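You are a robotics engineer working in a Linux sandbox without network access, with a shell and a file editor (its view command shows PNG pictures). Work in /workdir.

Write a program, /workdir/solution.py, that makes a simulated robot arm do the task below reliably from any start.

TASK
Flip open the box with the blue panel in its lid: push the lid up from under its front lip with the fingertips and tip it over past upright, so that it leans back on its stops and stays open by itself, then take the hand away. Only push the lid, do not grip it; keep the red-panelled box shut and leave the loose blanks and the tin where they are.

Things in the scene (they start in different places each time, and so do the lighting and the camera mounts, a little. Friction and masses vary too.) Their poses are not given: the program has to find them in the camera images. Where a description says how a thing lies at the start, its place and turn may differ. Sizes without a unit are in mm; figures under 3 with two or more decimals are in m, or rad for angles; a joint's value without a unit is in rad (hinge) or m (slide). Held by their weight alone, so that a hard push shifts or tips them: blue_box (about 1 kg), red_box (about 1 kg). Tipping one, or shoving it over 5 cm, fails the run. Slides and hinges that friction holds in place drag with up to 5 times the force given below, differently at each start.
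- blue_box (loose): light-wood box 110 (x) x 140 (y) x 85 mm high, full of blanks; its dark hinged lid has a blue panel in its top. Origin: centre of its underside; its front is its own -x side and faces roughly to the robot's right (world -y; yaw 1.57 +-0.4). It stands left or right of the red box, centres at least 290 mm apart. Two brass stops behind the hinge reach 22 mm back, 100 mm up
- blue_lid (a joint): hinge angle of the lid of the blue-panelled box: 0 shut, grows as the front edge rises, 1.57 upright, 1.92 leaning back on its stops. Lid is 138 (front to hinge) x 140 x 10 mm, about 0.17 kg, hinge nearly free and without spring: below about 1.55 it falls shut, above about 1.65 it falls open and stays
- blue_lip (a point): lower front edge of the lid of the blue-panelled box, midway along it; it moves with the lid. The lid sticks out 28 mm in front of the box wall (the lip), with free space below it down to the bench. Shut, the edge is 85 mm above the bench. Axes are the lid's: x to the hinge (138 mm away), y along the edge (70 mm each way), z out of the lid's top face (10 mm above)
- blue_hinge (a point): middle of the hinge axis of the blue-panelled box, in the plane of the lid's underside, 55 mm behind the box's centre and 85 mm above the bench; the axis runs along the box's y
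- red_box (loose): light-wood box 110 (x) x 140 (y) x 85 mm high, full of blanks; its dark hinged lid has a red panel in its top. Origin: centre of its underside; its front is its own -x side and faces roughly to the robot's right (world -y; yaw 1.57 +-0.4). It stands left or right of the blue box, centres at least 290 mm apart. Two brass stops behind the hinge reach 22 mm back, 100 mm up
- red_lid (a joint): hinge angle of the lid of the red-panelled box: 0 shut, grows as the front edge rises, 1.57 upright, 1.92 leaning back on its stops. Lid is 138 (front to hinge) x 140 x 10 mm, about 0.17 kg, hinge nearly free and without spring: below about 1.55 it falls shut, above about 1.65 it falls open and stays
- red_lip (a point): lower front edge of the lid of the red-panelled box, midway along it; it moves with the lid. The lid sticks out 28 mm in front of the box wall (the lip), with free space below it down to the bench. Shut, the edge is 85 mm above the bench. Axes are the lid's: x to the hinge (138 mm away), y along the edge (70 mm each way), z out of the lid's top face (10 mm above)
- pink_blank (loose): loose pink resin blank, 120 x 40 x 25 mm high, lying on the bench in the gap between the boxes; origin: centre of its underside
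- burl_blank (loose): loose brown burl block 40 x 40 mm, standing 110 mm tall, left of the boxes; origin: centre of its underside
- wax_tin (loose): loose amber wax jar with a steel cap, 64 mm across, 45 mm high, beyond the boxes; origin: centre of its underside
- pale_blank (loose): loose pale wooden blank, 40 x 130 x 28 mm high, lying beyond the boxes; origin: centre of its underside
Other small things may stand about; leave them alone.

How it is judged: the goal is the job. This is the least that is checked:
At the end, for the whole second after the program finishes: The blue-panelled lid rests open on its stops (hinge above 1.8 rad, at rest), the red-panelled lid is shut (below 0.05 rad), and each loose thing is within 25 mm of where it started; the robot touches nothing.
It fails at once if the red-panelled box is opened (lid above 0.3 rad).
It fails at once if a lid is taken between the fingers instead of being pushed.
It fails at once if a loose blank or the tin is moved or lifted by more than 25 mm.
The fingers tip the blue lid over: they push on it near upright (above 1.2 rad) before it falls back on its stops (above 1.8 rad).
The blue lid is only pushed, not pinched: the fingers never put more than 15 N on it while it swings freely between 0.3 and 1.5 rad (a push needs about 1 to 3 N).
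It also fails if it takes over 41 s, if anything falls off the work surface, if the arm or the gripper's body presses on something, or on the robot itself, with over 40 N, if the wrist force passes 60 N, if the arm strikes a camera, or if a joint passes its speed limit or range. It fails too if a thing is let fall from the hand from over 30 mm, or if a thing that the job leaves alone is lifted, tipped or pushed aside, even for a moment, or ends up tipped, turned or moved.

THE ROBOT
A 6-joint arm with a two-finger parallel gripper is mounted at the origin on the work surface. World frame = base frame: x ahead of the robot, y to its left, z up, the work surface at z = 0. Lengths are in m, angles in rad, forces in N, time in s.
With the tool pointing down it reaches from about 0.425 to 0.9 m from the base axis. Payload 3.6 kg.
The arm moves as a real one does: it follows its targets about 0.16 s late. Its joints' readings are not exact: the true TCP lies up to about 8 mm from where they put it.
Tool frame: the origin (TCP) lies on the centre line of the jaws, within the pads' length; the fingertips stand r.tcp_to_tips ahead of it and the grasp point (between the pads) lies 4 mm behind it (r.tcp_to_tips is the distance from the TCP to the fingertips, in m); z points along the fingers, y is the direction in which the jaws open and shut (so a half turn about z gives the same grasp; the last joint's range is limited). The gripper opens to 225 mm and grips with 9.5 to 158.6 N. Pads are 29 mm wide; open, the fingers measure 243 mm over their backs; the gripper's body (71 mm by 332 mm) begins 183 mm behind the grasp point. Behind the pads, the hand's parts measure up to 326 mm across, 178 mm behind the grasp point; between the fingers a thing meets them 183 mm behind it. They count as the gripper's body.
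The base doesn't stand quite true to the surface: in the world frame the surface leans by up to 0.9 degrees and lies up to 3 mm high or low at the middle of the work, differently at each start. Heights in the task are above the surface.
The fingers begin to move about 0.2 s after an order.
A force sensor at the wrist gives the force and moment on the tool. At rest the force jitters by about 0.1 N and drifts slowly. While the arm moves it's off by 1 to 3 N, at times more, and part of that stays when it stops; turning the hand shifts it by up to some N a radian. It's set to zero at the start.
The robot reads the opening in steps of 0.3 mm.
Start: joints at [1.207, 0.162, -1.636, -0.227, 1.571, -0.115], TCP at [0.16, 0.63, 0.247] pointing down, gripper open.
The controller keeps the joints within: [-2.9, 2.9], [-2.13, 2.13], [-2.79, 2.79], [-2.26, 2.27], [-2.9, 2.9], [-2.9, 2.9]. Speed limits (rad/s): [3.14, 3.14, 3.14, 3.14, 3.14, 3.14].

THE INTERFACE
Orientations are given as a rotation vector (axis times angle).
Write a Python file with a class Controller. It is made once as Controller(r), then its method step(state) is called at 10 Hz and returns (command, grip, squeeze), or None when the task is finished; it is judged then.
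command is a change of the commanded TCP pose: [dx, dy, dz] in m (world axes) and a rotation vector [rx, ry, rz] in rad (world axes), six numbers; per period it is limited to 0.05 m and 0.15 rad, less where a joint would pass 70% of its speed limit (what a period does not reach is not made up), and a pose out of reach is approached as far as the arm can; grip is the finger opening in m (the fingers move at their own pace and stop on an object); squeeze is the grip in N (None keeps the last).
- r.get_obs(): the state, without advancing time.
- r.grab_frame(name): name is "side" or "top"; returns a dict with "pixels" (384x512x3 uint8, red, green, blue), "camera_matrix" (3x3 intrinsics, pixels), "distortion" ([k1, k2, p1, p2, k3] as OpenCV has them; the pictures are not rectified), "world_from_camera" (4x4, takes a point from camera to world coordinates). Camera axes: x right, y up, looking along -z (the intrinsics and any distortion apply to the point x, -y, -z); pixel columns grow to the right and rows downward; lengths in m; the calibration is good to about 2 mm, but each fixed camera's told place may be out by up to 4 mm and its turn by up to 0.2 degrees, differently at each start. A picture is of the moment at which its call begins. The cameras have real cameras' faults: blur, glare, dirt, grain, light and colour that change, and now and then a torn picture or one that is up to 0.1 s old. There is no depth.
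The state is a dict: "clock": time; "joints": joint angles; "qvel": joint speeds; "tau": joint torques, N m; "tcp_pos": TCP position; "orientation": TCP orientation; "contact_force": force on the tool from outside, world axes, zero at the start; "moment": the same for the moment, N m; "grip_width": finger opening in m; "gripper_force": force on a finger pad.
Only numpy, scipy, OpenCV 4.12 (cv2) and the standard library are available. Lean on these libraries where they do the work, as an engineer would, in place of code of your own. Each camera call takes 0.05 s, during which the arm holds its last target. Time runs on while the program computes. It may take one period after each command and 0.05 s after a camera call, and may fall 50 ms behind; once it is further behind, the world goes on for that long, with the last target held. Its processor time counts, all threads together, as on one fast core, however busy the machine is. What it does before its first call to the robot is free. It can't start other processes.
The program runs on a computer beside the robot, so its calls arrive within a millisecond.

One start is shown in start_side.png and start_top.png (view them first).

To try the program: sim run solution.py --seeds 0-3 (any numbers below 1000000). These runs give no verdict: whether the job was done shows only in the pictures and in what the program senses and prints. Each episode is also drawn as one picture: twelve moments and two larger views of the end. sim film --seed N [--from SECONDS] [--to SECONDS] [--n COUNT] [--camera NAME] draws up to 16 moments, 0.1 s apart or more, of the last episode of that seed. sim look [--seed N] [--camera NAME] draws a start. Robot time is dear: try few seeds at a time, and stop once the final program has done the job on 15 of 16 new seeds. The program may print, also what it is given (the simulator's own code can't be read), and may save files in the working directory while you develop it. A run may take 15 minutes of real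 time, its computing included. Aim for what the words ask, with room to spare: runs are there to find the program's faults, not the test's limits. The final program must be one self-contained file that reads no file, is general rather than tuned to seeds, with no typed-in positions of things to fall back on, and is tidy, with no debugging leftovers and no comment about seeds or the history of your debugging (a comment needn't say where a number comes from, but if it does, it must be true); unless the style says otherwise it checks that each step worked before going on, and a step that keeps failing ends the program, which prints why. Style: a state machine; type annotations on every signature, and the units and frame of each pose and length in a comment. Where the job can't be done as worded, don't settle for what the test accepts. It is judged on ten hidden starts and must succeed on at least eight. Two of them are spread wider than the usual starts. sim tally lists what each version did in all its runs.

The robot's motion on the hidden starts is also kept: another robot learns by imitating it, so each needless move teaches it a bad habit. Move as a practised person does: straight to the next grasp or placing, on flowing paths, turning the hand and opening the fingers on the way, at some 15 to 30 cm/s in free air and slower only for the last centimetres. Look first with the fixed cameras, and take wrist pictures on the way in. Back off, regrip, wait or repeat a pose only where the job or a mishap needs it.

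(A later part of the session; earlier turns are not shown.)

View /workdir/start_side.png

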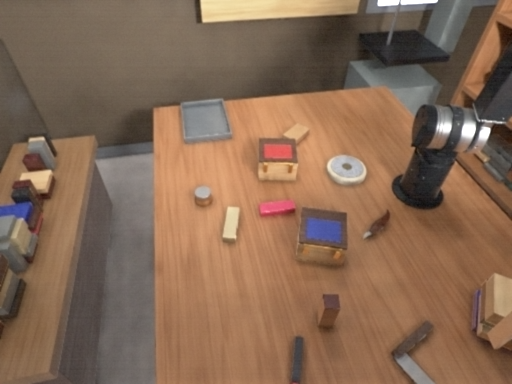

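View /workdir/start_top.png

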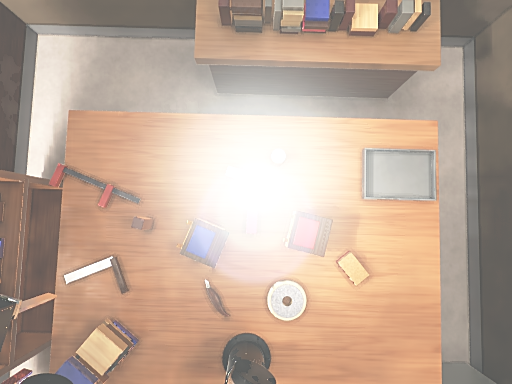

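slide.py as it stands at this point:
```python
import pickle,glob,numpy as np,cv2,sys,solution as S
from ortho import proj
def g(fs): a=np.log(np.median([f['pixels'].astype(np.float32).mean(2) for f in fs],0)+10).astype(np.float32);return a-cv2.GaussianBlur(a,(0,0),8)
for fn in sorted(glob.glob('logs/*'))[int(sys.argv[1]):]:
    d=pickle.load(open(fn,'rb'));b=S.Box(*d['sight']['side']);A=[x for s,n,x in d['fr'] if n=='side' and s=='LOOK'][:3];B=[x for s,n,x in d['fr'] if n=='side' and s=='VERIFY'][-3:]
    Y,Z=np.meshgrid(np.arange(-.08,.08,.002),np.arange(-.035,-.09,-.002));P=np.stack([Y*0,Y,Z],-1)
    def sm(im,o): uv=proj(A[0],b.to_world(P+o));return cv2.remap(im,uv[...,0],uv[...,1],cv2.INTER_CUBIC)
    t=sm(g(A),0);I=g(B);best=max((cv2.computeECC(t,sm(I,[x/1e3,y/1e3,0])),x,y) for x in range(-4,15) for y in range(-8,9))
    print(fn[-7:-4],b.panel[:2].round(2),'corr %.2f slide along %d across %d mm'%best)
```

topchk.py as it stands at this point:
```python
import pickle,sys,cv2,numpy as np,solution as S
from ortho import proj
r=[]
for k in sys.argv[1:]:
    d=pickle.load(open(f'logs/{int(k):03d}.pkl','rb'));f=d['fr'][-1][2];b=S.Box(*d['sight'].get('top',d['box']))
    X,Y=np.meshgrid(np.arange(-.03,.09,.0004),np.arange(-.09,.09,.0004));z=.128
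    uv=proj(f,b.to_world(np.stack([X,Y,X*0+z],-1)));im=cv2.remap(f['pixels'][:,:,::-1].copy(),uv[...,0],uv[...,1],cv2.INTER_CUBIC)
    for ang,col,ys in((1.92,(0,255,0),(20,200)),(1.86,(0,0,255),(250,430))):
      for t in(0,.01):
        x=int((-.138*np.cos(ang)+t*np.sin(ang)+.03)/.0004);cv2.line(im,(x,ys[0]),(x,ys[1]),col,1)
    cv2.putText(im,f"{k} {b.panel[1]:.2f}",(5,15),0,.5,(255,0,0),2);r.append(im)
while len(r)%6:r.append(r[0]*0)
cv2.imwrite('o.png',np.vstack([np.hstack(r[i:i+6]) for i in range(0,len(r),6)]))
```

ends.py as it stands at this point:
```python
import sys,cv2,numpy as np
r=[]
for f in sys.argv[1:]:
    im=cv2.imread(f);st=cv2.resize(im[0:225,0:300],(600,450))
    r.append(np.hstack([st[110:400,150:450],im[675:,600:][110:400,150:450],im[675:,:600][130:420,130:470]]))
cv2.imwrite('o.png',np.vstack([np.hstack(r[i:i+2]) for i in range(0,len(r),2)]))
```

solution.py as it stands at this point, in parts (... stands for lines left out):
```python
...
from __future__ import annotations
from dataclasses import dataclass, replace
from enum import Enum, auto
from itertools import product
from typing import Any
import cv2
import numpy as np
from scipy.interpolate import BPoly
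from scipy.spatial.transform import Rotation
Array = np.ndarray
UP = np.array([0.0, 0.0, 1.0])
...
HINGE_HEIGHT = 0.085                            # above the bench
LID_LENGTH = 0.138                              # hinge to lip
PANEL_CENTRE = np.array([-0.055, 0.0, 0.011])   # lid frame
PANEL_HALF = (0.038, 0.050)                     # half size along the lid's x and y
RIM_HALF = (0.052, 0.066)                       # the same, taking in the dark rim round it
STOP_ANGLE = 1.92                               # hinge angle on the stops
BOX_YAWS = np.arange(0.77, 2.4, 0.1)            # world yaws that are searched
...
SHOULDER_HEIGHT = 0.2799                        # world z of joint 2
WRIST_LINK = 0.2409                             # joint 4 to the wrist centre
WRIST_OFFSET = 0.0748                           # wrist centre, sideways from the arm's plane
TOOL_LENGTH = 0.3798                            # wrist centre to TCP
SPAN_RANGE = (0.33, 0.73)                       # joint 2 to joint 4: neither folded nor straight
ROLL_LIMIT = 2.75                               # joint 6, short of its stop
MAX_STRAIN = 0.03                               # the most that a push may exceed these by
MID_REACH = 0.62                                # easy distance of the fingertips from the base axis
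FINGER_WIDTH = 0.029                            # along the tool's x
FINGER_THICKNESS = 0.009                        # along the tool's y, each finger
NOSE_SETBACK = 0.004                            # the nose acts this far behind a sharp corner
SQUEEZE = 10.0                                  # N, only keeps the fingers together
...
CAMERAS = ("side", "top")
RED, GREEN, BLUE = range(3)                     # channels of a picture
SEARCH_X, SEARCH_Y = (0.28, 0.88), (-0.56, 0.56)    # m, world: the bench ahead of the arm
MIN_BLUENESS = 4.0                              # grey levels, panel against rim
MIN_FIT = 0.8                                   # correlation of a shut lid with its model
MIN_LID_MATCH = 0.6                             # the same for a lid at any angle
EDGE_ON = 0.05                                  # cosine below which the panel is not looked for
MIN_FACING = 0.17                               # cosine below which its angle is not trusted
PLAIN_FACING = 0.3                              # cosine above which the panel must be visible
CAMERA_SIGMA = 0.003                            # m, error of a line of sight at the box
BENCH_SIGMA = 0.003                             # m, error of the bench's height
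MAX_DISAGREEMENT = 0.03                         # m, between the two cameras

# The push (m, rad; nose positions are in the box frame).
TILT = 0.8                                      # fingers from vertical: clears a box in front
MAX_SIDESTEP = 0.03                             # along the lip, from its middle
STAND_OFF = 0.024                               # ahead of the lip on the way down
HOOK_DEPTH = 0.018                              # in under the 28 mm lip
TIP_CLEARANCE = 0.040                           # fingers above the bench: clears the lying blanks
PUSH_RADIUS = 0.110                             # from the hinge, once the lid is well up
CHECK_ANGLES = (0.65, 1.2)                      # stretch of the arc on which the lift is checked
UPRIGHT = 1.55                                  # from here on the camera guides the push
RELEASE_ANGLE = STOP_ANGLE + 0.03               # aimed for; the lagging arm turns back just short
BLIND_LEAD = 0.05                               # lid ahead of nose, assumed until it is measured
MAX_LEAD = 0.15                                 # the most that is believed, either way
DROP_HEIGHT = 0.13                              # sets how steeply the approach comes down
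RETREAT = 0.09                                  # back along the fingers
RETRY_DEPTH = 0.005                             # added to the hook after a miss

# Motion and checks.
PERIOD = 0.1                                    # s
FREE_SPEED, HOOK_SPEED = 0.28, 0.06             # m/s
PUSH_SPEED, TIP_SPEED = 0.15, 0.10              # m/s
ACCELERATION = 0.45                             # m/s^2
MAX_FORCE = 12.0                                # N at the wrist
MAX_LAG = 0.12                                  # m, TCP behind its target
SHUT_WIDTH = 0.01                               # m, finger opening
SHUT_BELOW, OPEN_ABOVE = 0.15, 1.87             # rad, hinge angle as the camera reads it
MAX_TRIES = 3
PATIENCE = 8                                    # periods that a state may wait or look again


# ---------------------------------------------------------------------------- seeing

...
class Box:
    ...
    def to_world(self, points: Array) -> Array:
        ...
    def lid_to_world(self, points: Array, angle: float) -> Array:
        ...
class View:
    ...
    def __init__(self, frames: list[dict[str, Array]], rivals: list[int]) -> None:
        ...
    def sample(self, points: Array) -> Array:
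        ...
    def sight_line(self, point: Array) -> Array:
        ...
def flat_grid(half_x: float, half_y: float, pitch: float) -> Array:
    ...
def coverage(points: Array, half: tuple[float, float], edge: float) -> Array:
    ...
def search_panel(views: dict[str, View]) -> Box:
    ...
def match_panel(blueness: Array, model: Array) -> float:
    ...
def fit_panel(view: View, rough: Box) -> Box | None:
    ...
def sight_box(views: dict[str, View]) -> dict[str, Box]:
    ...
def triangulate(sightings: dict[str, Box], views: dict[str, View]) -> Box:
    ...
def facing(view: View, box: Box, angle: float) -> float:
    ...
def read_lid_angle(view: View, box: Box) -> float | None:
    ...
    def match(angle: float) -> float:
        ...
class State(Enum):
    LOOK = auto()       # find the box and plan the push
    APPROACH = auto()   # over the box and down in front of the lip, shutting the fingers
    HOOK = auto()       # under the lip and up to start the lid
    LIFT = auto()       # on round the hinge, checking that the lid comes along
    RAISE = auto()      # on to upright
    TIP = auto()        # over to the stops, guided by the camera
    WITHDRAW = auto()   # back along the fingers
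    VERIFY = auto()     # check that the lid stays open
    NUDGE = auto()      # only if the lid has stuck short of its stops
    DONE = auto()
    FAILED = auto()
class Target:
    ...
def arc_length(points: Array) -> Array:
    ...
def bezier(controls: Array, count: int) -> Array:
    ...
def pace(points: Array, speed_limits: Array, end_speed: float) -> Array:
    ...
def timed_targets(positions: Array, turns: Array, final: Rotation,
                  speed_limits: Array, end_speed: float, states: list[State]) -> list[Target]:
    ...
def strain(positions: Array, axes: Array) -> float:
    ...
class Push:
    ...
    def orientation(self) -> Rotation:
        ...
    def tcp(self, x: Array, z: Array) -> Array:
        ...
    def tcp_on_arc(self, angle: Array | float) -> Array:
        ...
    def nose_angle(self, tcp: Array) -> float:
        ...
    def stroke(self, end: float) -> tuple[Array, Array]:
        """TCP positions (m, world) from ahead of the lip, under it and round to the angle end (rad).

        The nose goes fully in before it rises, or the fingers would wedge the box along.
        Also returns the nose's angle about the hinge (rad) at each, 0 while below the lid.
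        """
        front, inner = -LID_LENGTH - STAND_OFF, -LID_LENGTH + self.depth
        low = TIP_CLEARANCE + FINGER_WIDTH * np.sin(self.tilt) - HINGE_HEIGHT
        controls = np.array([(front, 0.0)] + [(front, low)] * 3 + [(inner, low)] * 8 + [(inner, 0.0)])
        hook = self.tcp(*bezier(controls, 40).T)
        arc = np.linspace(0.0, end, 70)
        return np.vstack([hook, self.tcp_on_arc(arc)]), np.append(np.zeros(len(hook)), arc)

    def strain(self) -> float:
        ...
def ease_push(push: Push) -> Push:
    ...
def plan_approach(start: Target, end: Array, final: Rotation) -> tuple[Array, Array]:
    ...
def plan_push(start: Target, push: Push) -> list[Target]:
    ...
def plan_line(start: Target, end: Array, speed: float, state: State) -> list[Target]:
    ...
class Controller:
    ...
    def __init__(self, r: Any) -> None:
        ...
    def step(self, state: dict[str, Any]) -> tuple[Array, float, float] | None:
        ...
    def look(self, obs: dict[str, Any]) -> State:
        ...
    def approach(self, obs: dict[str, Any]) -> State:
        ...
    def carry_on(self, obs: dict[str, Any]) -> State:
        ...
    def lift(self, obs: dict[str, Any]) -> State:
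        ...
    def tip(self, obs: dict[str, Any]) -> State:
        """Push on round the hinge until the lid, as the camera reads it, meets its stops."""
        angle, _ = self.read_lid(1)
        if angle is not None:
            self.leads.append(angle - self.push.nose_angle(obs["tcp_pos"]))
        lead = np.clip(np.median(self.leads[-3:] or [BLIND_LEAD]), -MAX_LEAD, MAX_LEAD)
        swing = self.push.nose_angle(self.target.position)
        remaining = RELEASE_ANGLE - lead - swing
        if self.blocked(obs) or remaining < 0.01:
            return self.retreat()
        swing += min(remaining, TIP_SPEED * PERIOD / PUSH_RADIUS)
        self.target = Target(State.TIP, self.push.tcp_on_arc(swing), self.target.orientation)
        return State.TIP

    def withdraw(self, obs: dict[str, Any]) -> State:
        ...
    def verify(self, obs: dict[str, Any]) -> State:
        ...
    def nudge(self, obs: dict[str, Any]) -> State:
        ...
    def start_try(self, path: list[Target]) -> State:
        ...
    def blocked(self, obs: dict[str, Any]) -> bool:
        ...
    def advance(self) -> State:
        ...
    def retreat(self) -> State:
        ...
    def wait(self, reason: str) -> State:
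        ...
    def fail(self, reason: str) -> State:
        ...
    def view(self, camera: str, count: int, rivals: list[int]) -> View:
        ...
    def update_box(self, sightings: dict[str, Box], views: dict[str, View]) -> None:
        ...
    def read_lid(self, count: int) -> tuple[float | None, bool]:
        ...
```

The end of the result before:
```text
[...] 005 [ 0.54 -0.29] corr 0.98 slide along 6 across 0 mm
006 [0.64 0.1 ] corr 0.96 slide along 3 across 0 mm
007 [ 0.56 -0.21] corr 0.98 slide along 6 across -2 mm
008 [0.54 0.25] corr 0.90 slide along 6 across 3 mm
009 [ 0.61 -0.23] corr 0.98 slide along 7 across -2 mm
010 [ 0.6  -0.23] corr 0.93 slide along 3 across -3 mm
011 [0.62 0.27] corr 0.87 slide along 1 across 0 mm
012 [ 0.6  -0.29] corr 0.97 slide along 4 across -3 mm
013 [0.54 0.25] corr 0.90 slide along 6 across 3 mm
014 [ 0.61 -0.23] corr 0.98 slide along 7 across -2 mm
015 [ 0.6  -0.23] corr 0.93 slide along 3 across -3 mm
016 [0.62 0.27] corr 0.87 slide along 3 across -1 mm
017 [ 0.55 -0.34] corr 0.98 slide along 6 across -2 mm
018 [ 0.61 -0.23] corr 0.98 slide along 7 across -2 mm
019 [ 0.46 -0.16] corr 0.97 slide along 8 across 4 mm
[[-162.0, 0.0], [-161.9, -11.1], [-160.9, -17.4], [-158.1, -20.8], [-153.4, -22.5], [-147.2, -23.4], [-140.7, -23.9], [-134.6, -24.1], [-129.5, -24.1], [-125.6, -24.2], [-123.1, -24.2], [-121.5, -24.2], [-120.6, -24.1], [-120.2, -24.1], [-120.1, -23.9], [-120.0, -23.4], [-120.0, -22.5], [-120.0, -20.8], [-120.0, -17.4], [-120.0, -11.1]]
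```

```bash
cd /workdir; sed -i 's/\[(inner, low)\] \* 8/[(inner, low)] * 5/' solution.py; cat solution.py devtail.py > dev.py; for s in 101 16-17; do sim run dev.py --seeds $s | grep -vE "drawn|printed"; done; python3 slide.py 20; python3 - <<'E'
import pickle,glob,numpy as np,solution as S
from scipy.spatial.transform import Rotation as R
for fn in sorted(glob.glob('logs/*'))[20:]:
  d=pickle.load(open(fn,'rb'));b=S.Box(*d['box']);M=R.from_euler('z',b.yaw).as_matrix();o_=[]
  for s,o,t in d['log']:
    if s in('HOOK','LIFT','RAISE','TIP'):
      L=(o['tcp_pos']+R.from_rotvec(o['orientation']).apply([.0145,0,.008])-b.panel)@M+S.PANEL_CENTRE;F=o['contact_force']@M
      o_.append(f"({L[0]*1e3:.0f},{L[2]*1e3:.0f}|{F[0]:+.1f},{F[2]:+.1f})")
  print(*o_)
E
```

```text
seed 101: ran (10.85 s, 0.1 s of it while the program computed)
  peaks (forces smoothed over 0.04 s; joint_speed as a share of its limit): {'wrist_N': 3.49, 'joint_speed': 0.38}
    0.00 APPROACH; 4.50 HOOK; 6.70 LIFT; 7.25 RAISE; 7.45 TIP; 8.30 WITHDRAW; 9.25 VERIFY; The blue lid is open: it stands at 1.93 rad.
    9.35 DONE;    [('L', 0.48), ('T', 1.41), ('T', 1.5), ('T', 1.63), ('T', 1.71), ('T', 1.79), ('T', 1.87), ('V', 1.93)] [ 0.019 -0.037 -0.002 -0.012 -0.022 -0.029] reached 1.96 skew 0.0
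      box [ 0.459 -0.159  0.096] 1.64 ['side', 'top']
1 run
seed 16: ran (11.29 s, 0.09 s of it while the program computed)
  peaks (forces smoothed over 0.04 s; joint_speed as a share of its limit): {'wrist_N': 3.28, 'joint_speed': 0.32}
    0.00 APPROACH; 4.79 HOOK; 6.99 LIFT; 7.54 RAISE; 7.74 TIP; 8.74 WITHDRAW; 9.69 VERIFY; The blue lid is open: it stands at 1.90 rad.
    9.79 DONE;    [('L', 0.49), ('T', 1.3), ('T', 1.44), ('T', 1.54), ('T', 1.63), ('T', 1.72), ('T', 1.81), ('T', 1.9), ('V', 1.9)] [-0.087 -0.096 -0.092 -0.091 -0.092 -0.092 -0.088] reached 2.04 skew 0.0
      box [ 0.609 -0.221  0.097] 1.45 ['side', 'top']
seed 17: ran (9.72 s, 0.07 s of it while the program computed)
  peaks (forces smoothed over 0.04 s; joint_speed as a share of its limit): {'wrist_N': 4.43, 'joint_speed': 0.36}
    0.00 APPROACH; 3.38 HOOK; 5.58 LIFT; 6.12 RAISE; 6.33 TIP; 7.17 WITHDRAW; 8.12 VERIFY; The blue lid is open: it stands at 1.88 rad.
    8.22 DONE;    [('L', 0.52), ('T', 1.39), ('T', 1.52), ('T', 1.62), ('T', 1.71), ('T', 1.84), ('T', None), ('V', 1.88)] [-0.004 -0.016 -0.009 -0.009  0.03 ] reached 1.96 skew 0.1
      box [0.536 0.252 0.098] 1.47 ['side', 'top']
2 run
020 [ 0.46 -0.16] corr 0.99 slide along 3 across 1 mm
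021 [0.54 0.25] corr 0.88 slide along 1 across 1 mm
022 [ 0.61 -0.23] corr 0.98 slide along 1 across 0 mm
(-151,16|-1.7,-0.2) (-156,7|-0.6,-0.8) (-160,0|-0.9,+1.3) (-160,-7|-0.1,+0.8) (-158,-14|-0.2,-0.1) (-156,-19|-1.5,+1.2) (-150,-25|-0.5,-1.6) (-144,-26|+0.3,-0.2) (-138,-26|-0.1,+0.6) (-131,-25|-0.1,-0.0) (-125,-24|-0.2,+0.1) (-119,-23|+1.5,-0.5) (-118,-19|-0.1,+1.4) (-116,-15|-1.5,-1.4) (-114,-9|-0.3,-1.5) (-114,-3|+0.2,-1.0) (-115,4|+0.1,-0.9) (-115,10|+0.7,-0.8) (-114,17|-0.4,-1.3) (-113,25|-0.5,-1.5) (-111,34|-0.8,-1.6) (-107,44|-0.2,-1.2) (-102,56|-0.6,-0.9) (-92,72|-0.8,-2.0) (-86,82|-2.4,+0.8) (-75,90|-3.0,+1.3) (-61,97|-1.9,+1.8) (-46,102|-1.7,+1.9) (-30,106|-0.5,+0.4) (-16,109|-0.6,+1.8) (0,110|-0.3,+1.5) (11,110|-0.9,+1.0) (21,109|-0.6,+1.4) (30,107|-0.8,+1.3) (40,105|+0.2,+0.6)
(-157,14|-0.8,+0.4) (-158,5|+0.2,-0.1) (-159,-3|+0.7,+0.5) (-159,-10|+0.5,+0.3) (-159,-16|-2.3,-0.2) (-156,-21|-0.9,-0.4) (-151,-23|-0.2,-0.8) (-144,-24|+0.2,+0.5) (-137,-24|+0.1,+0.5) (-131,-24|+0.2,+1.0) (-125,-23|+0.6,-0.2) (-120,-22|+0.9,+0.9) (-117,-20|-0.3,+0.4) (-116,-16|+0.4,-3.1) (-116,-10|+0.1,-1.2) (-116,-2|+0.1,-0.7) (-116,4|-0.2,-0.5) (-116,11|-0.8,-0.9) (-115,18|+0.0,-0.9) (-114,26|-0.1,-1.3) (-111,35|-0.1,-1.0) (-108,45|-0.5,-0.9) (-102,57|-0.8,-1.2) (-92,73|-1.5,-0.4) (-84,80|-2.9,+1.0) (-72,88|-1.5,+0.8) (-59,95|-1.7,+1.5) (-46,101|-1.2,-0.6) (-32,108|-0.8,-0.3) (-17,115|-0.3,+2.1) (-1,118|-0.3,+1.7) (10,114|-1.0,+0.8) (20,111|-0.7,+0.4) (29,108|-0.8,+0.6) (39,105|-0.2,+1.0)
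(-152,16|-1.3,-1.3) (-156,6|-0.3,-2.1) (-159,-0|-0.2,+0.9) (-160,-6|-0.3,+0.5) (-158,-13|+0.1,-0.9) (-156,-19|-1.4,-0.1) (-151,-25|-0.4,-2.3) (-144,-27|+0.1,-1.0) (-137,-26|+0.3,+0.0) (-131,-25|-0.0,-0.1) (-125,-24|+0.2,-0.5) (-119,-23|+1.7,-1.1) (-117,-19|+0.3,+0.4) (-116,-15|+0.1,-0.1) (-114,-9|+1.0,-0.7) (-115,-3|-0.1,-1.2) (-115,4|-0.2,-1.3) (-115,10|-0.3,-1.3) (-114,17|-0.1,-2.0) (-113,25|-0.3,-2.0) (-111,34|-0.5,-1.9) (-107,44|-0.5,-1.8) (-102,56|-1.3,-1.5) (-92,72|-0.9,-2.6) (-86,82|-2.2,+0.9) (-74,91|-2.4,+0.3) (-60,97|-2.4,+0.6) (-45,102|-0.7,+0.3) (-30,106|-1.6,+0.3) (-16,109|-0.7,+0.9) (0,110|-0.6,+0.8) (11,110|-0.7,+0.6) (21,109|-1.0,+0.9) (30,107|-0.9,+0.8) (40,104|-0.5,+1.0) (49,101|-0.8,+2.5)
```

```bash
cd /workdir; python3 - <<'E'
s=open('solution.py').read()
def rep(a,b):
    global s
    assert s.count(a)==1,a
    s=s.replace(a,b)
rep('STOP_ANGLE + 0.03 ','STOP_ANGLE + 0.01 ')
rep('0.15, 1.87','0.15, 1.84')
rep('TIP_CLEARANCE = 0.040','TIP_CLEARANCE = 0.041')
rep('BLIND_LEAD = 0.05                               # lid ahead of nose, assumed until it is measured\n','')
rep('# the most that is believed, either way','# most that the lid is believed to lead or trail the nose')
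rep('[BLIND_LEAD]','[0.0]')
open('solution.py','w').write(s)
E
cat solution.py devtail.py > dev.py; sim run dev.py --seeds 30-35 | grep -vE "drawn|printed"; python3 slide.py 23; python3 topchk.py 23 24 25 26 27 28
```

View /workdir/o.png

```text
seed 30: ran (9.85 s, 0.1 s of it while the program computed)
  peaks (forces smoothed over 0.04 s; joint_speed as a share of its limit): {'wrist_N': 3.23, 'joint_speed': 0.45}
    0.00 APPROACH; 3.60 HOOK; 5.70 LIFT; 6.25 RAISE; 6.45 TIP; 7.30 WITHDRAW; 8.25 VERIFY; The blue lid is open: it stands at 1.90 rad.
    8.35 DONE;    [('L', 0.49), ('T', 1.36), ('T', 1.5), ('T', 1.59), ('T', 1.68), ('T', 1.76), ('T', 1.87), ('V', 1.9)] [-0.023 -0.032 -0.04  -0.04  -0.051 -0.028] reached 1.97 skew 0.0
      box [0.437 0.131 0.095] 1.65 ['side', 'top']
seed 31: ran (11.17 s, 0.07 s of it while the program computed)
  peaks (forces smoothed over 0.04 s; joint_speed as a share of its limit): {'wrist_N': 2.96, 'joint_speed': 0.34}
    0.00 APPROACH; 4.87 HOOK; 6.97 LIFT; 7.57 RAISE; 7.77 TIP; 8.62 WITHDRAW; 9.57 VERIFY; The blue lid is open: it stands at 1.91 rad.
    9.67 DONE;    [('L', None), ('L', 0.84), ('T', 1.37), ('T', 1.52), ('T', 1.61), ('T', 1.69), ('T', 1.74), ('T', 1.9), ('V', 1.91)] [-0.023 -0.021 -0.024 -0.032 -0.072  0.001] reached 1.96 skew 0.0
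      box [ 0.642 -0.214  0.098] 1.54 ['side', 'top']
seed 32: ran (10.75 s, 0.05 s of it while the program computed)
  peaks (forces smoothed over 0.04 s; joint_speed as a share of its limit): {'wrist_N': 3.28, 'joint_speed': 0.33}
    0.00 APPROACH; 4.55 HOOK; 6.75 LIFT; 7.30 RAISE; 7.50 TIP; 8.20 WITHDRAW; 9.15 VERIFY; The blue lid is open: it stands at 1.92 rad.
    9.25 DONE;    [('L', 0.97), ('T', 1.42), ('T', 1.56), ('T', 1.65), ('T', 1.73), ('T', 1.83), ('V', 1.92)] [0.031 0.025 0.019 0.009 0.019] reached 1.91 skew 0.0
      box [ 0.526 -0.147  0.097] 1.43 ['side', 'top']
seed 33: ran (11.0 s, 0.15 s of it while the program computed)
  peaks (forces smoothed over 0.04 s; joint_speed as a share of its limit): {'wrist_N': 2.81, 'joint_speed': 0.3}
    0.00 APPROACH; 4.75 HOOK; 6.85 LIFT; 7.40 RAISE; 7.60 TIP; 8.45 WITHDRAW; 9.40 VERIFY; The blue lid is open: it stands at 1.89 rad.
    9.50 DONE;    [('L', 0.49), ('T', 1.38), ('T', 1.52), ('T', 1.68), ('T', 1.68), ('T', 1.78), ('T', 1.88), ('V', 1.89)] [-0.005 -0.014  0.049 -0.041 -0.031 -0.019] reached 1.96 skew 0.0
      box [ 0.628 -0.152  0.095] 1.38 ['side', 'top']
seed 34: ran (9.84 s, 0.09 s of it while the program computed)
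  peaks (forces smoothed over 0.04 s; joint_speed as a share of its limit): {'wrist_N': 3.38, 'joint_speed': 0.4}
    0.00 APPROACH; 3.59 HOOK; 5.69 LIFT; 6.24 RAISE; 6.44 TIP; 7.29 WITHDRAW; 8.24 VERIFY; The blue lid is open: it stands at 1.89 rad.
    8.34 DONE;    [('L', 0.59), ('T', 1.37), ('T', 1.51), ('T', 1.61), ('T', 1.69), ('T', 1.78), ('T', 1.89), ('V', 1.89)] [-0.012 -0.022 -0.02  -0.03  -0.029 -0.001] reached 1.96 skew 0.0
      box [0.526 0.172 0.095] 1.69 ['side', 'top']
seed 35: ran (11.68 s, 0.13 s of it while the program computed)
  peaks (forces smoothed over 0.04 s; joint_speed as a share of its limit): {'wrist_N': 3.77, 'joint_speed': 0.36}
    0.00 APPROACH; 5.23 HOOK; 7.53 LIFT; 8.08 RAISE; 8.28 TIP; 9.13 WITHDRAW; 10.08 VERIFY; The blue lid is open: it stands at 1.90 rad.
    10.18 DONE;    [('L', 0.54), ('T', 1.37), ('T', 1.51), ('T', 1.6), ('T', 1.69), ('T', 1.78), ('T', 1.9), ('V', 1.9)] [-0.027 -0.034 -0.037 -0.034 -0.033  0.   ] reached 1.96 skew -0.3
      box [ 0.548 -0.344  0.095] 1.94 ['side', 'top']
6 run
023 [0.44 0.13] corr 0.98 slide along 1 across 1 mm
024 [ 0.53 -0.15] corr 0.97 slide along 4 across 1 mm
025 [ 0.63 -0.15] corr 0.98 slide along 1 across -1 mm
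026 [ 0.64 -0.22] corr 0.97 slide along 1 across -1 mm
027 [0.53 0.18] corr 0.71 slide along 4 across -3 mm
028 [ 0.55 -0.34] corr 0.98 slide along 3 across -1 mm
```

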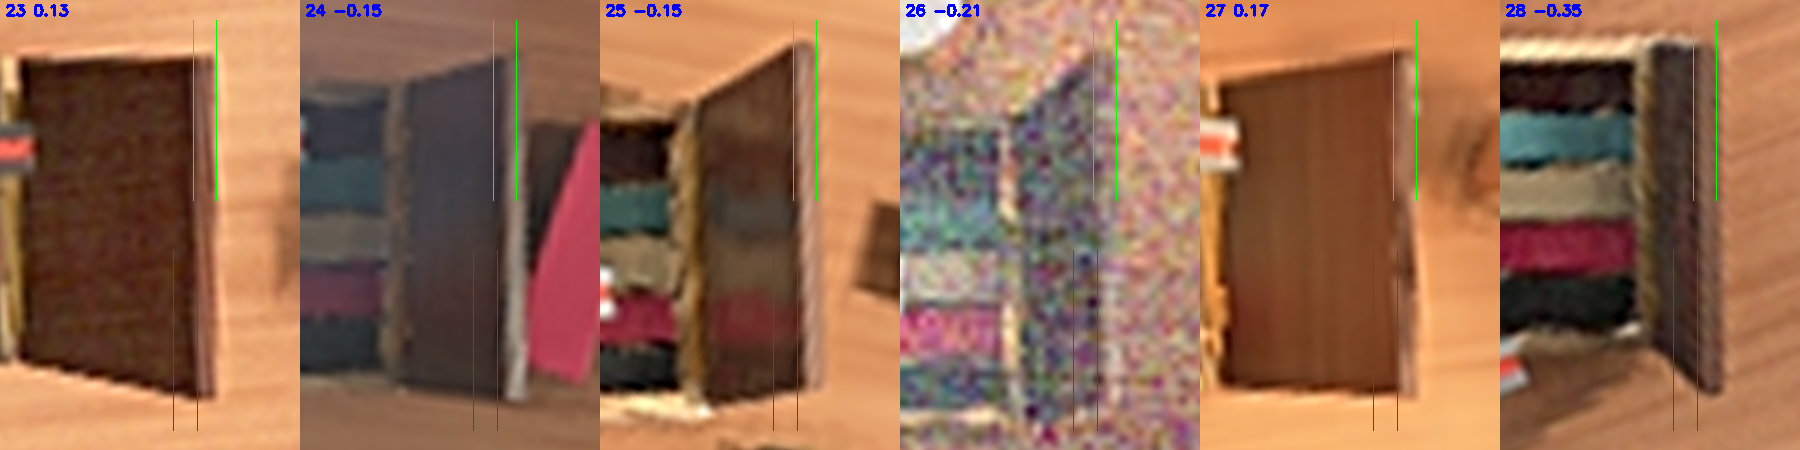

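```bash
cd /workdir; sim run solution.py --seeds 200-207 | grep -vE "printed:|drawn"; python3 ends.py pics/film_*_20[0-7].png; cp o.png e1.png; sim run solution.py --seeds 208-215 | grep -vE "printed:|drawn"; python3 ends.py pics/film_*_20[89].png pics/film_*_21[0-5].png; cp o.png e2.png
```

View /workdir/e1.png

View /workdir/e2.png

```text
seed 200: ran (9.76 s, 0.16 s of it while the program computed)
  peaks (forces smoothed over 0.04 s; joint_speed as a share of its limit): {'wrist_N': 4.53, 'joint_speed': 0.36}
    The blue lid is open: it stands at 1.88 rad.
seed 201: ran (10.05 s, 0.15 s of it while the program computed)
  peaks (forces smoothed over 0.04 s; joint_speed as a share of its limit): {'wrist_N': 3.45, 'joint_speed': 0.37}
    The blue lid is open: it stands at 1.89 rad.
seed 202: ran (9.78 s, 0.18 s of it while the program computed)
  peaks (forces smoothed over 0.04 s; joint_speed as a share of its limit): {'wrist_N': 5.42, 'joint_speed': 0.39}
    The blue lid is open: its panel has turned past the camera's line of sight.
seed 203: ran (9.97 s, 0.07 s of it while the program computed)
  peaks (forces smoothed over 0.04 s; joint_speed as a share of its limit): {'wrist_N': 3.2, 'joint_speed': 0.28}
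    The blue lid is open: its panel has turned past the camera's line of sight.
seed 204: ran (9.42 s, 0.12 s of it while the program computed)
  peaks (forces smoothed over 0.04 s; joint_speed as a share of its limit): {'wrist_N': 4.71, 'joint_speed': 0.44}
    The blue lid is open: its panel has turned past the camera's line of sight.
seed 205: ran (9.78 s, 0.13 s of it while the program computed)
  peaks (forces smoothed over 0.04 s; joint_speed as a share of its limit): {'wrist_N': 3.35, 'joint_speed': 0.33}
    The blue lid is open: it stands at 1.88 rad.
seed 206: ran (9.9 s, 0.15 s of it while the program computed)
  peaks (forces smoothed over 0.04 s; joint_speed as a share of its limit): {'wrist_N': 3.46, 'joint_speed': 0.3}
    The blue lid is open: it stands at 1.88 rad.
seed 207: ran (9.45 s, 0.05 s of it while the program computed)
  peaks (forces smoothed over 0.04 s; joint_speed as a share of its limit): {'wrist_N': 4.94, 'joint_speed': 0.47}
    The blue lid is open: its panel has turned past the camera's line of sight.
8 run
seed 208: ran (9.74 s, 0.14 s of it while the program computed)
  peaks (forces smoothed over 0.04 s; joint_speed as a share of its limit): {'wrist_N': 5.08, 'joint_speed': 0.39}
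    The blue lid is open: its panel has turned past the camera's line of sight.
seed 209: ran (10.85 s, 0.15 s of it while the program computed)
  peaks (forces smoothed over 0.04 s; joint_speed as a share of its limit): {'wrist_N': 4.47, 'joint_speed': 0.33}
    The blue lid is open: it stands at 1.86 rad.
seed 210: ran (11.3 s, 0.15 s of it while the program computed)
  peaks (forces smoothed over 0.04 s; joint_speed as a share of its limit): {'wrist_N': 3.3, 'joint_speed': 0.4}
    The blue lid is open: it stands at 1.89 rad.
seed 211: ran (9.74 s, 0.14 s of it while the program computed)
  peaks (forces smoothed over 0.04 s; joint_speed as a share of its limit): {'wrist_N': 5.38, 'joint_speed': 0.38}
    The blue lid is open: its panel has turned past the camera's line of sight.
seed 212: ran (11.13 s, 0.13 s of it while the program computed)
  peaks (forces smoothed over 0.04 s; joint_speed as a share of its limit): {'wrist_N': 3.32, 'joint_speed': 0.37}
    The blue lid is open: it stands at 1.90 rad.
seed 213: ran (10.84 s, 0.14 s of it while the program computed)
  peaks (forces smoothed over 0.04 s; joint_speed as a share of its limit): {'wrist_N': 3.2, 'joint_speed': 0.33}
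    The blue lid is open: it stands at 1.91 rad.
seed 214: ran (9.73 s, 0.13 s of it while the program computed)
  peaks (forces smoothed over 0.04 s; joint_speed as a share of its limit): {'wrist_N': 3.81, 'joint_speed': 0.44}
    The blue lid is open: its panel has turned past the camera's line of sight.
seed 215: ran (10.03 s, 0.13 s of it while the program computed)
  peaks (forces smoothed over 0.04 s; joint_speed as a share of its limit): {'wrist_N': 3.22, 'joint_speed': 0.43}
    The blue lid is open: it stands at 1.90 rad.
8 run
```

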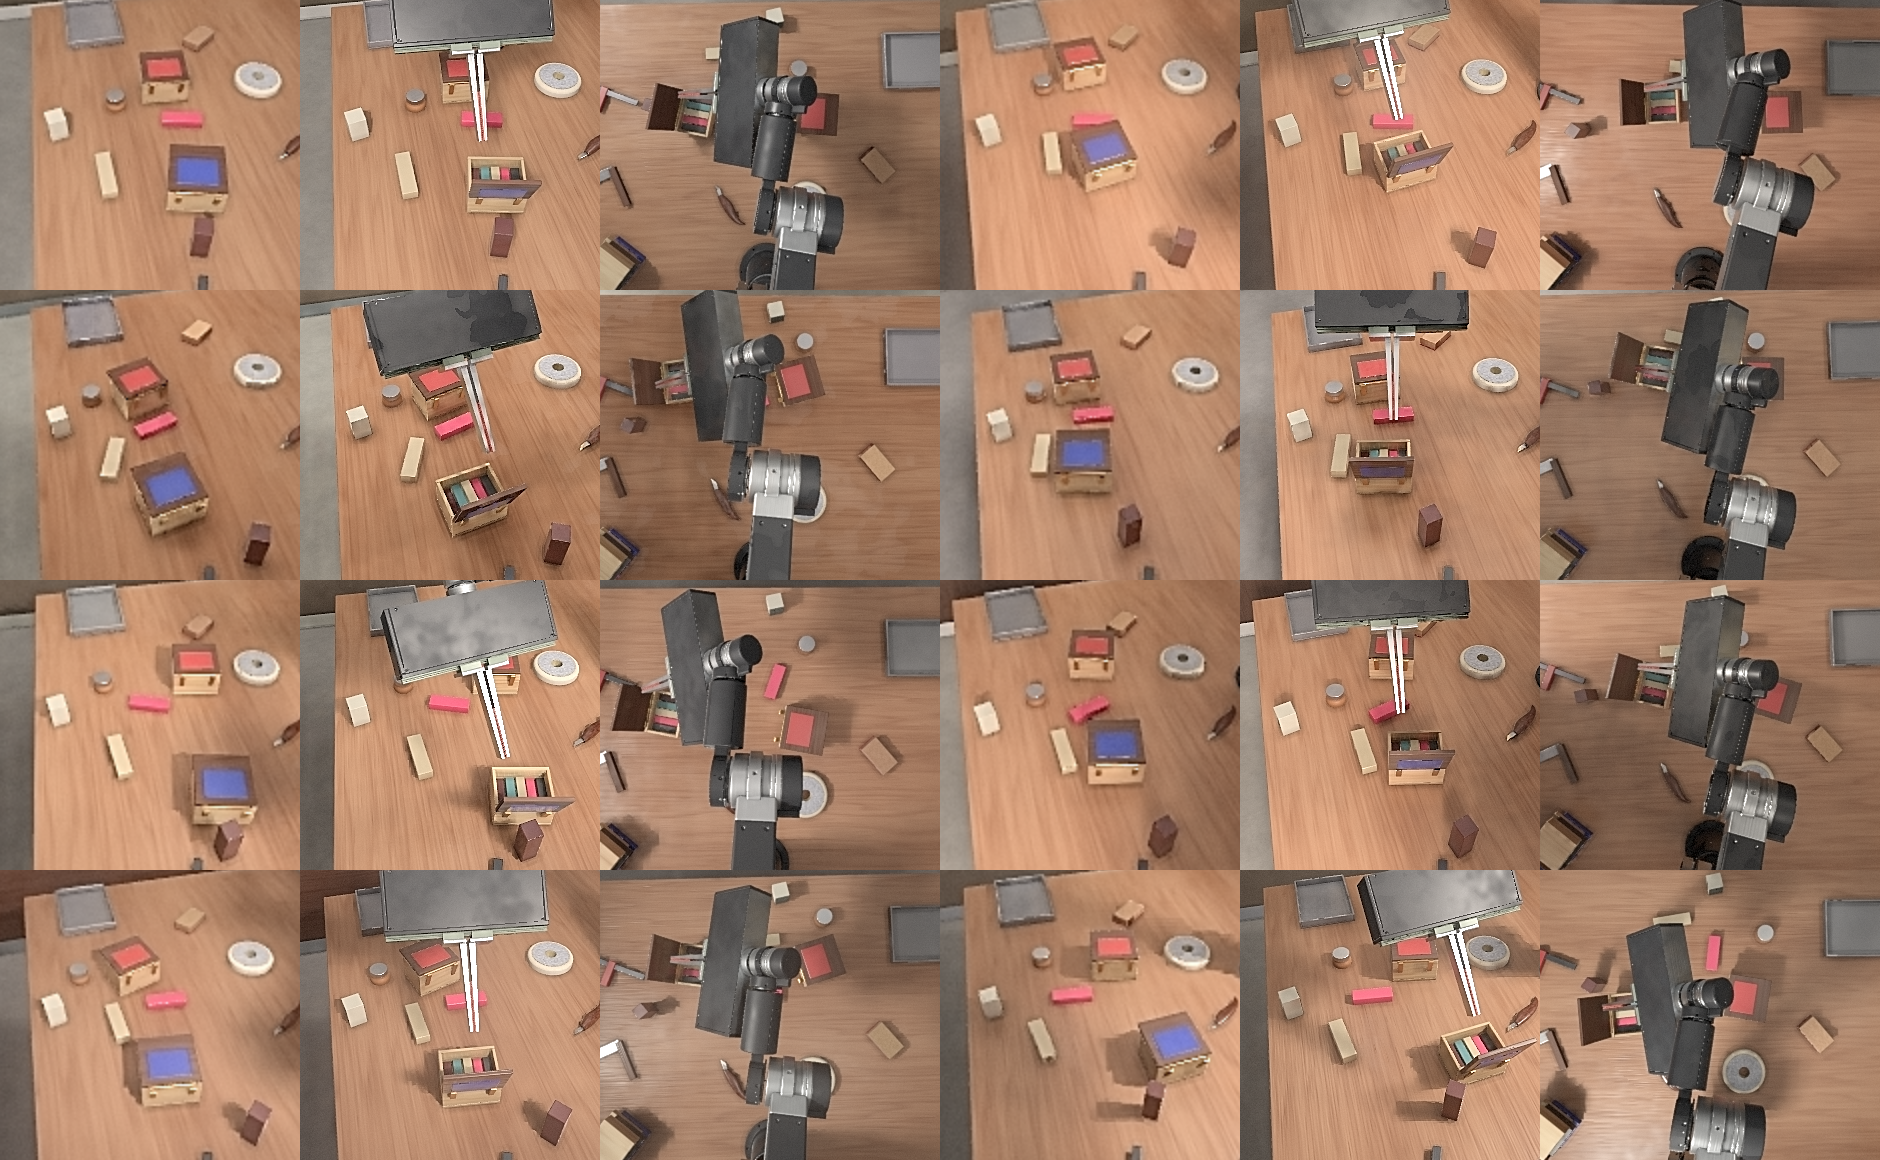

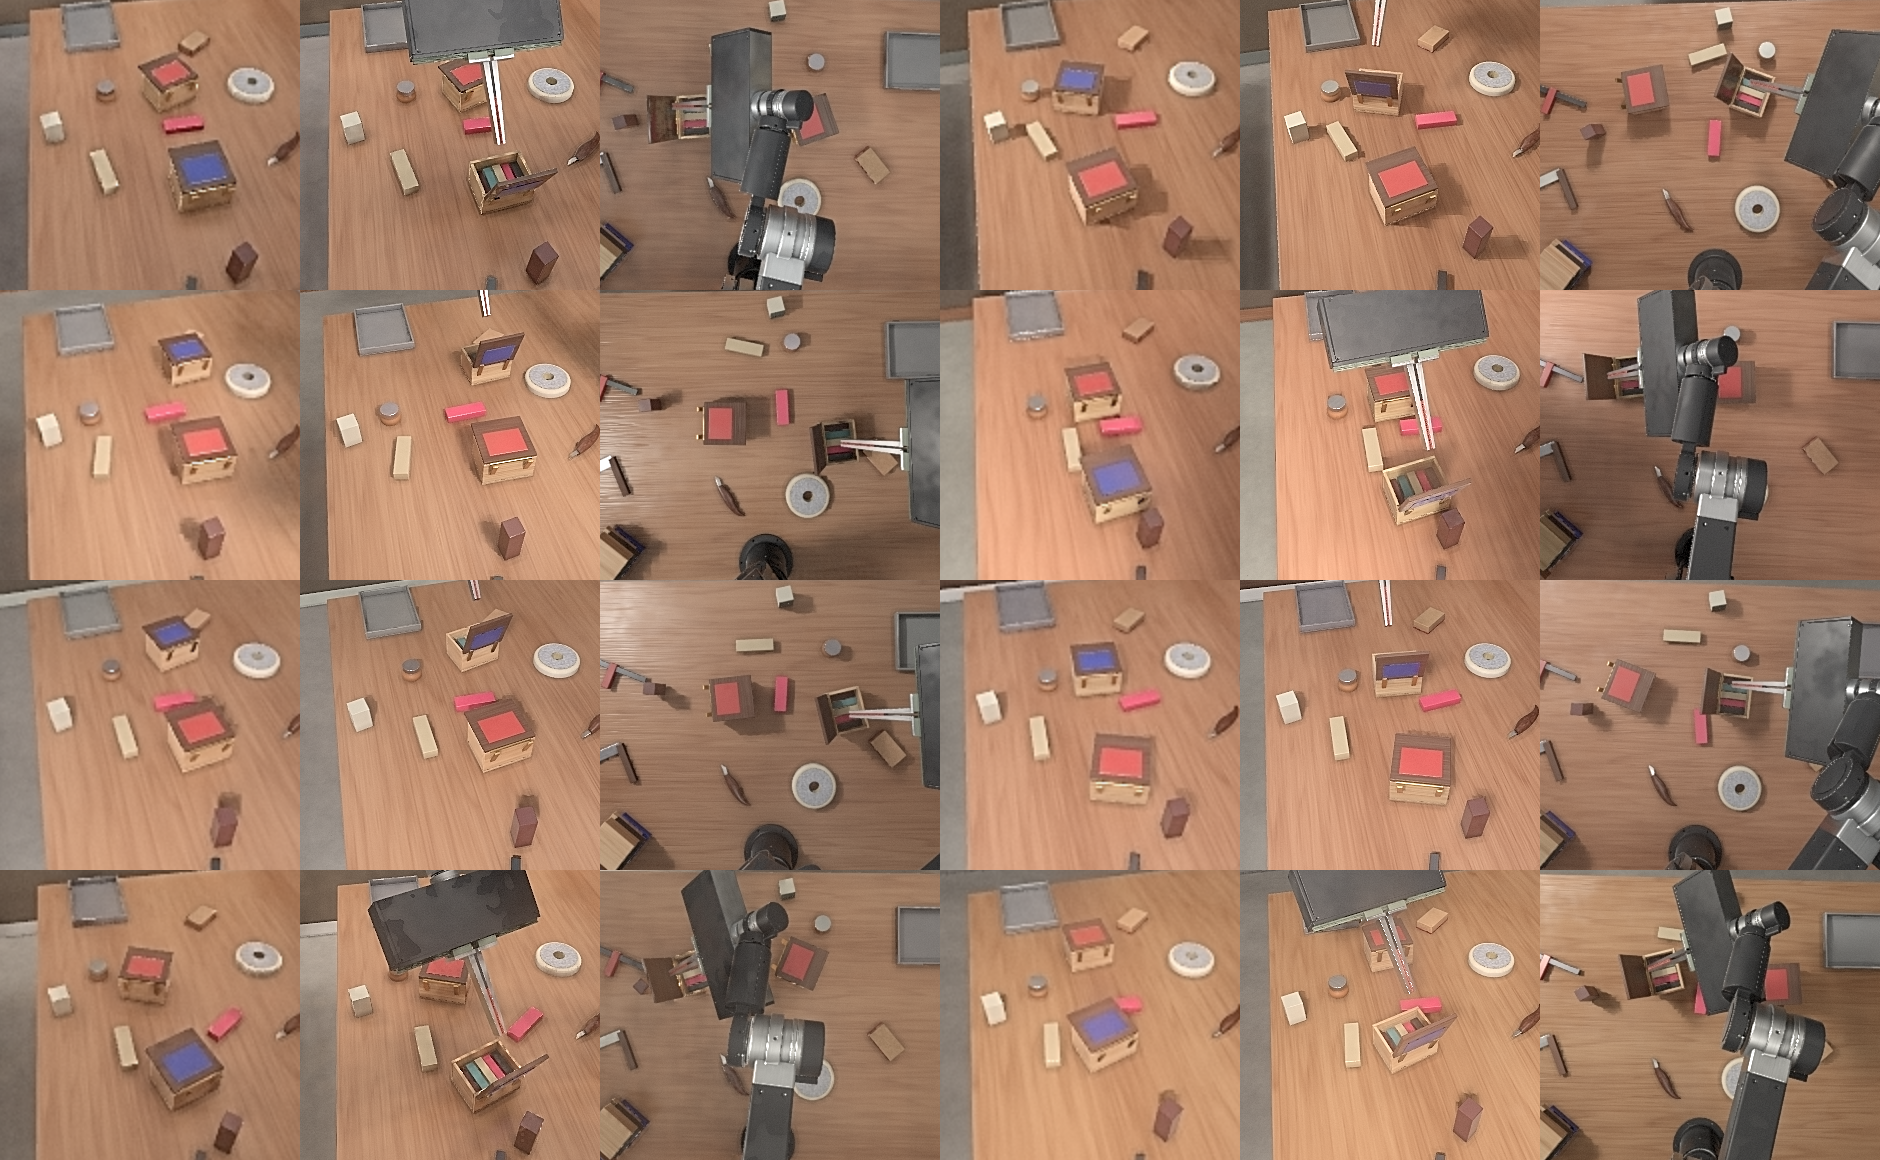

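```bash
cd /workdir; for s in 202 209; do sim run dev.py --seeds $s | grep -vE "drawn|printed"; done; python3 slide.py 29; python3 topchk.py 29 30; python3 - <<'E'
import pickle,glob,numpy as np,solution as S
from scipy.spatial.transform import Rotation as R
for fn in sorted(glob.glob('logs/*'))[29:]:
  d=pickle.load(open(fn,'rb'));M=R.from_euler('z',d['box'][1]).as_matrix()
  print(*[f"{s[0]}{(o['contact_force']@M)[0]:+.1f}/{(o['contact_force']@M)[2]:+.1f}" for s,o,t in d['log'] if s!='APPROACH'])
E
sim tally | tail -30
```

View /workdir/o.png

```text
seed 202: ran (9.83 s, 0.18 s of it while the program computed)
  peaks (forces smoothed over 0.04 s; joint_speed as a share of its limit): {'wrist_N': 5.42, 'joint_speed': 0.39}
    0.00 APPROACH; 3.58 HOOK; 5.68 LIFT; 6.23 RAISE; 6.43 TIP; 7.28 WITHDRAW; 8.23 VERIFY; The blue lid is open: its panel has turned past the camera's line of sight.
    8.33 DONE;    [('L', 0.55), ('T', 1.34), ('T', 1.49), ('T', 1.55), ('T', None), ('T', None), ('T', None), ('V', None)] [-0.044 -0.042 -0.079] reached 1.97 skew 0.0
      box [0.631 0.267 0.095] 1.72 ['side', 'top']
1 run
seed 209: ran (10.9 s, 0.15 s of it while the program computed)
  peaks (forces smoothed over 0.04 s; joint_speed as a share of its limit): {'wrist_N': 4.47, 'joint_speed': 0.33}
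    0.00 APPROACH; 4.65 HOOK; 6.75 LIFT; 7.30 RAISE; 7.50 TIP; 8.35 WITHDRAW; 9.30 VERIFY; The blue lid is open: it stands at 1.86 rad.
    9.40 DONE;    [('L', 0.58), ('T', 1.26), ('T', 1.45), ('T', 1.56), ('T', 1.64), ('T', 1.75), ('T', 1.84), ('V', 1.86)] [-0.125 -0.083 -0.07  -0.081 -0.06  -0.055] reached 2.00 skew 0.0
      box [ 0.614 -0.143  0.096] 1.18 ['side', 'top']
1 run
029 [0.63 0.27] corr 0.91 slide along 4 across 0 mm
030 [ 0.61 -0.14] corr 0.96 slide along -1 across 0 mm
L+0.0/+0.0 H-0.1/-0.8 H-0.5/+1.4 H+0.2/+0.6 H-0.3/-0.5 H-1.0/-0.6 H-1.2/-0.1 H-0.2/+0.5 H-0.1/+0.3 H+0.1/+0.8 H-0.0/+0.3 H+1.1/-1.3 H+0.4/-0.1 H-0.9/-0.6 H-0.2/-1.3 H-0.2/-1.2 H+0.2/-1.1 H-0.3/-1.1 H+0.0/-1.3 H-0.3/-1.3 H+0.2/-0.9 H-0.0/-1.6 L-0.4/-1.2 L-1.7/-0.5 L-2.4/-0.7 L-1.7/+0.4 L-1.2/+1.1 R-1.6/+1.1 R-0.6/+0.1 T-0.0/+0.6 T-0.5/+0.2 T-1.2/-0.1 T-1.0/+0.0 T-0.5/+1.4 T-0.4/+0.6 W-0.2/+2.5 W-1.1/+3.1 W-0.1/-2.7 W+1.1/-1.4 W+0.7/-1.0 W-0.0/+0.4 W-0.3/+0.3 W-1.0/+1.4 W-0.7/+0.3 V-0.8/+0.7
L+0.0/+0.0 H+0.0/-0.8 H+0.5/+0.3 H-0.9/+1.1 H-0.3/-0.1 H-1.1/-0.4 H-0.3/+0.6 H-0.2/+0.9 H-0.3/+0.9 H+0.2/+0.1 H+0.1/+0.9 H+1.4/-0.8 H+0.5/+0.5 H-0.0/+0.1 H-0.1/-1.2 H-0.5/-1.0 H-0.1/-0.3 H-0.1/-1.4 H-0.9/-1.7 H-0.7/-1.2 H-0.3/-1.2 H-0.2/-1.5 L-0.6/-1.0 L-3.0/-0.1 L-2.6/-0.5 L-1.7/+1.0 L-1.8/+0.8 R-1.7/+1.7 R-1.3/+1.1 T-0.5/+1.0 T-0.1/+0.5 T-0.7/+1.0 T-1.1/+0.9 T-0.9/+0.8 T-0.4/+0.5 W+0.7/+0.8 W-0.8/+3.4 W+1.1/+0.8 W+1.2/-1.6 W+0.3/-0.8 W-0.3/+0.7 W-1.1/+0.8 W-0.8/+1.7 W-0.4/+0.6 V-0.1/+1.4
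versions 1-2: 17 runs
version 3, explore2.py: 1 runs, on seeds 13; peak wrist force 2 N, highest fall 0 mm, largest shift of a thing to be left alone 0 mm
version 4, dev.py: 2 runs, on seeds 4-5; peak wrist force 4 N, highest fall 0 mm, largest shift of a thing to be left alone 0 mm
version 5, dev.py: 6 runs, on seeds 16-21; peak wrist force 4 N, highest fall 0 mm, largest shift of a thing to be left alone 0 mm
version 6, dev.py: 5 runs, on seeds 3-4,16-18; peak wrist force 4 N, highest fall 0 mm, largest shift of a thing to be left alone 0 mm
version 7, dev.py: 3 runs, on seeds 16-18; peak wrist force 3 N, highest fall 0 mm, largest shift of a thing to be left alone 0 mm
version 8, dev_miss.py: 2 runs, on seeds 4-5; peak wrist force 4 N, highest fall 0 mm, largest shift of a thing to be left alone 0 mm
version 9, dev_short.py: 1 runs, on seeds 16; peak wrist force 3 N, highest fall 0 mm, largest shift of a thing to be left alone 0 mm
version 10, solution.py: 8 runs, on seeds 100-107; peak wrist force 4 N, highest fall 0 mm, largest shift of a thing to be left alone 0 mm
version 11, dev.py: 1 runs, on seeds 101; peak wrist force 3 N, highest fall 0 mm, largest shift of a thing to be left alone 0 mm
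version 12, dev.py: 3 runs, on seeds 16-17,101; peak wrist force 4 N, highest fall 0 mm, largest shift of a thing to be left alone 0 mm
version 13, dev.py: 8 runs, on seeds 30-35,202,209; peak wrist force 5 N, highest fall 0 mm, largest shift of a thing to be left alone 0 mm
version 14, solution.py as it stands: 16 runs, on seeds 200-215; peak wrist force 5 N, highest fall 0 mm, largest shift of a thing to be left alone 0 mm
```

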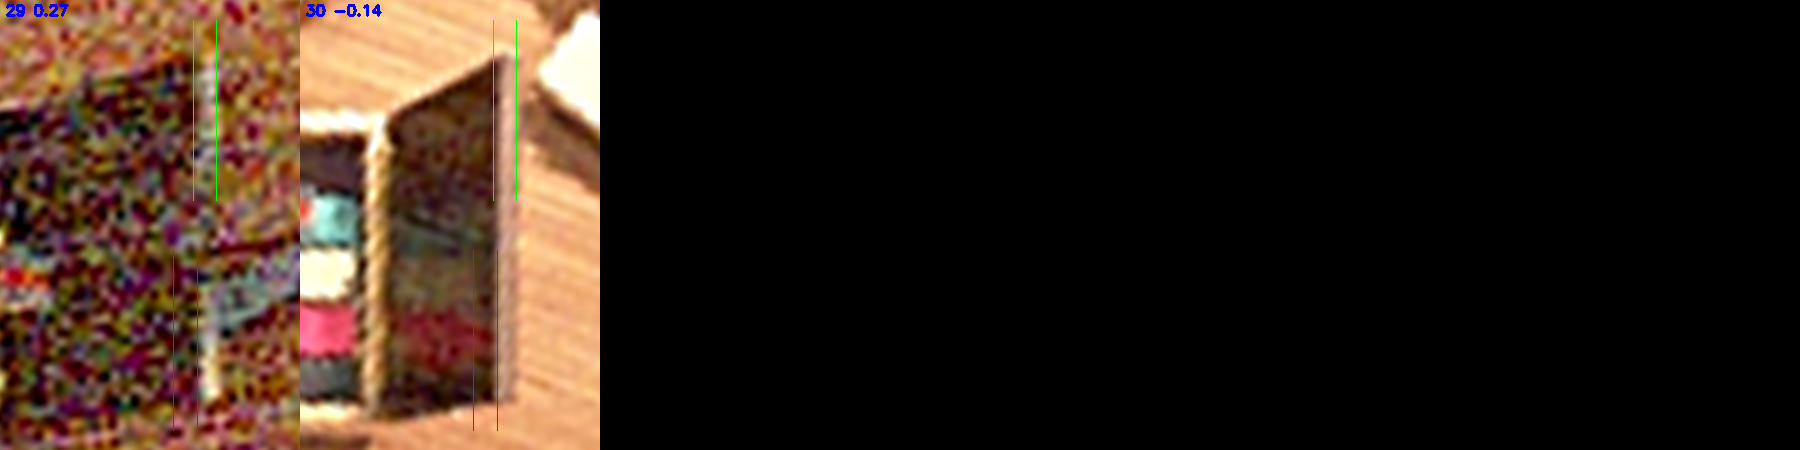

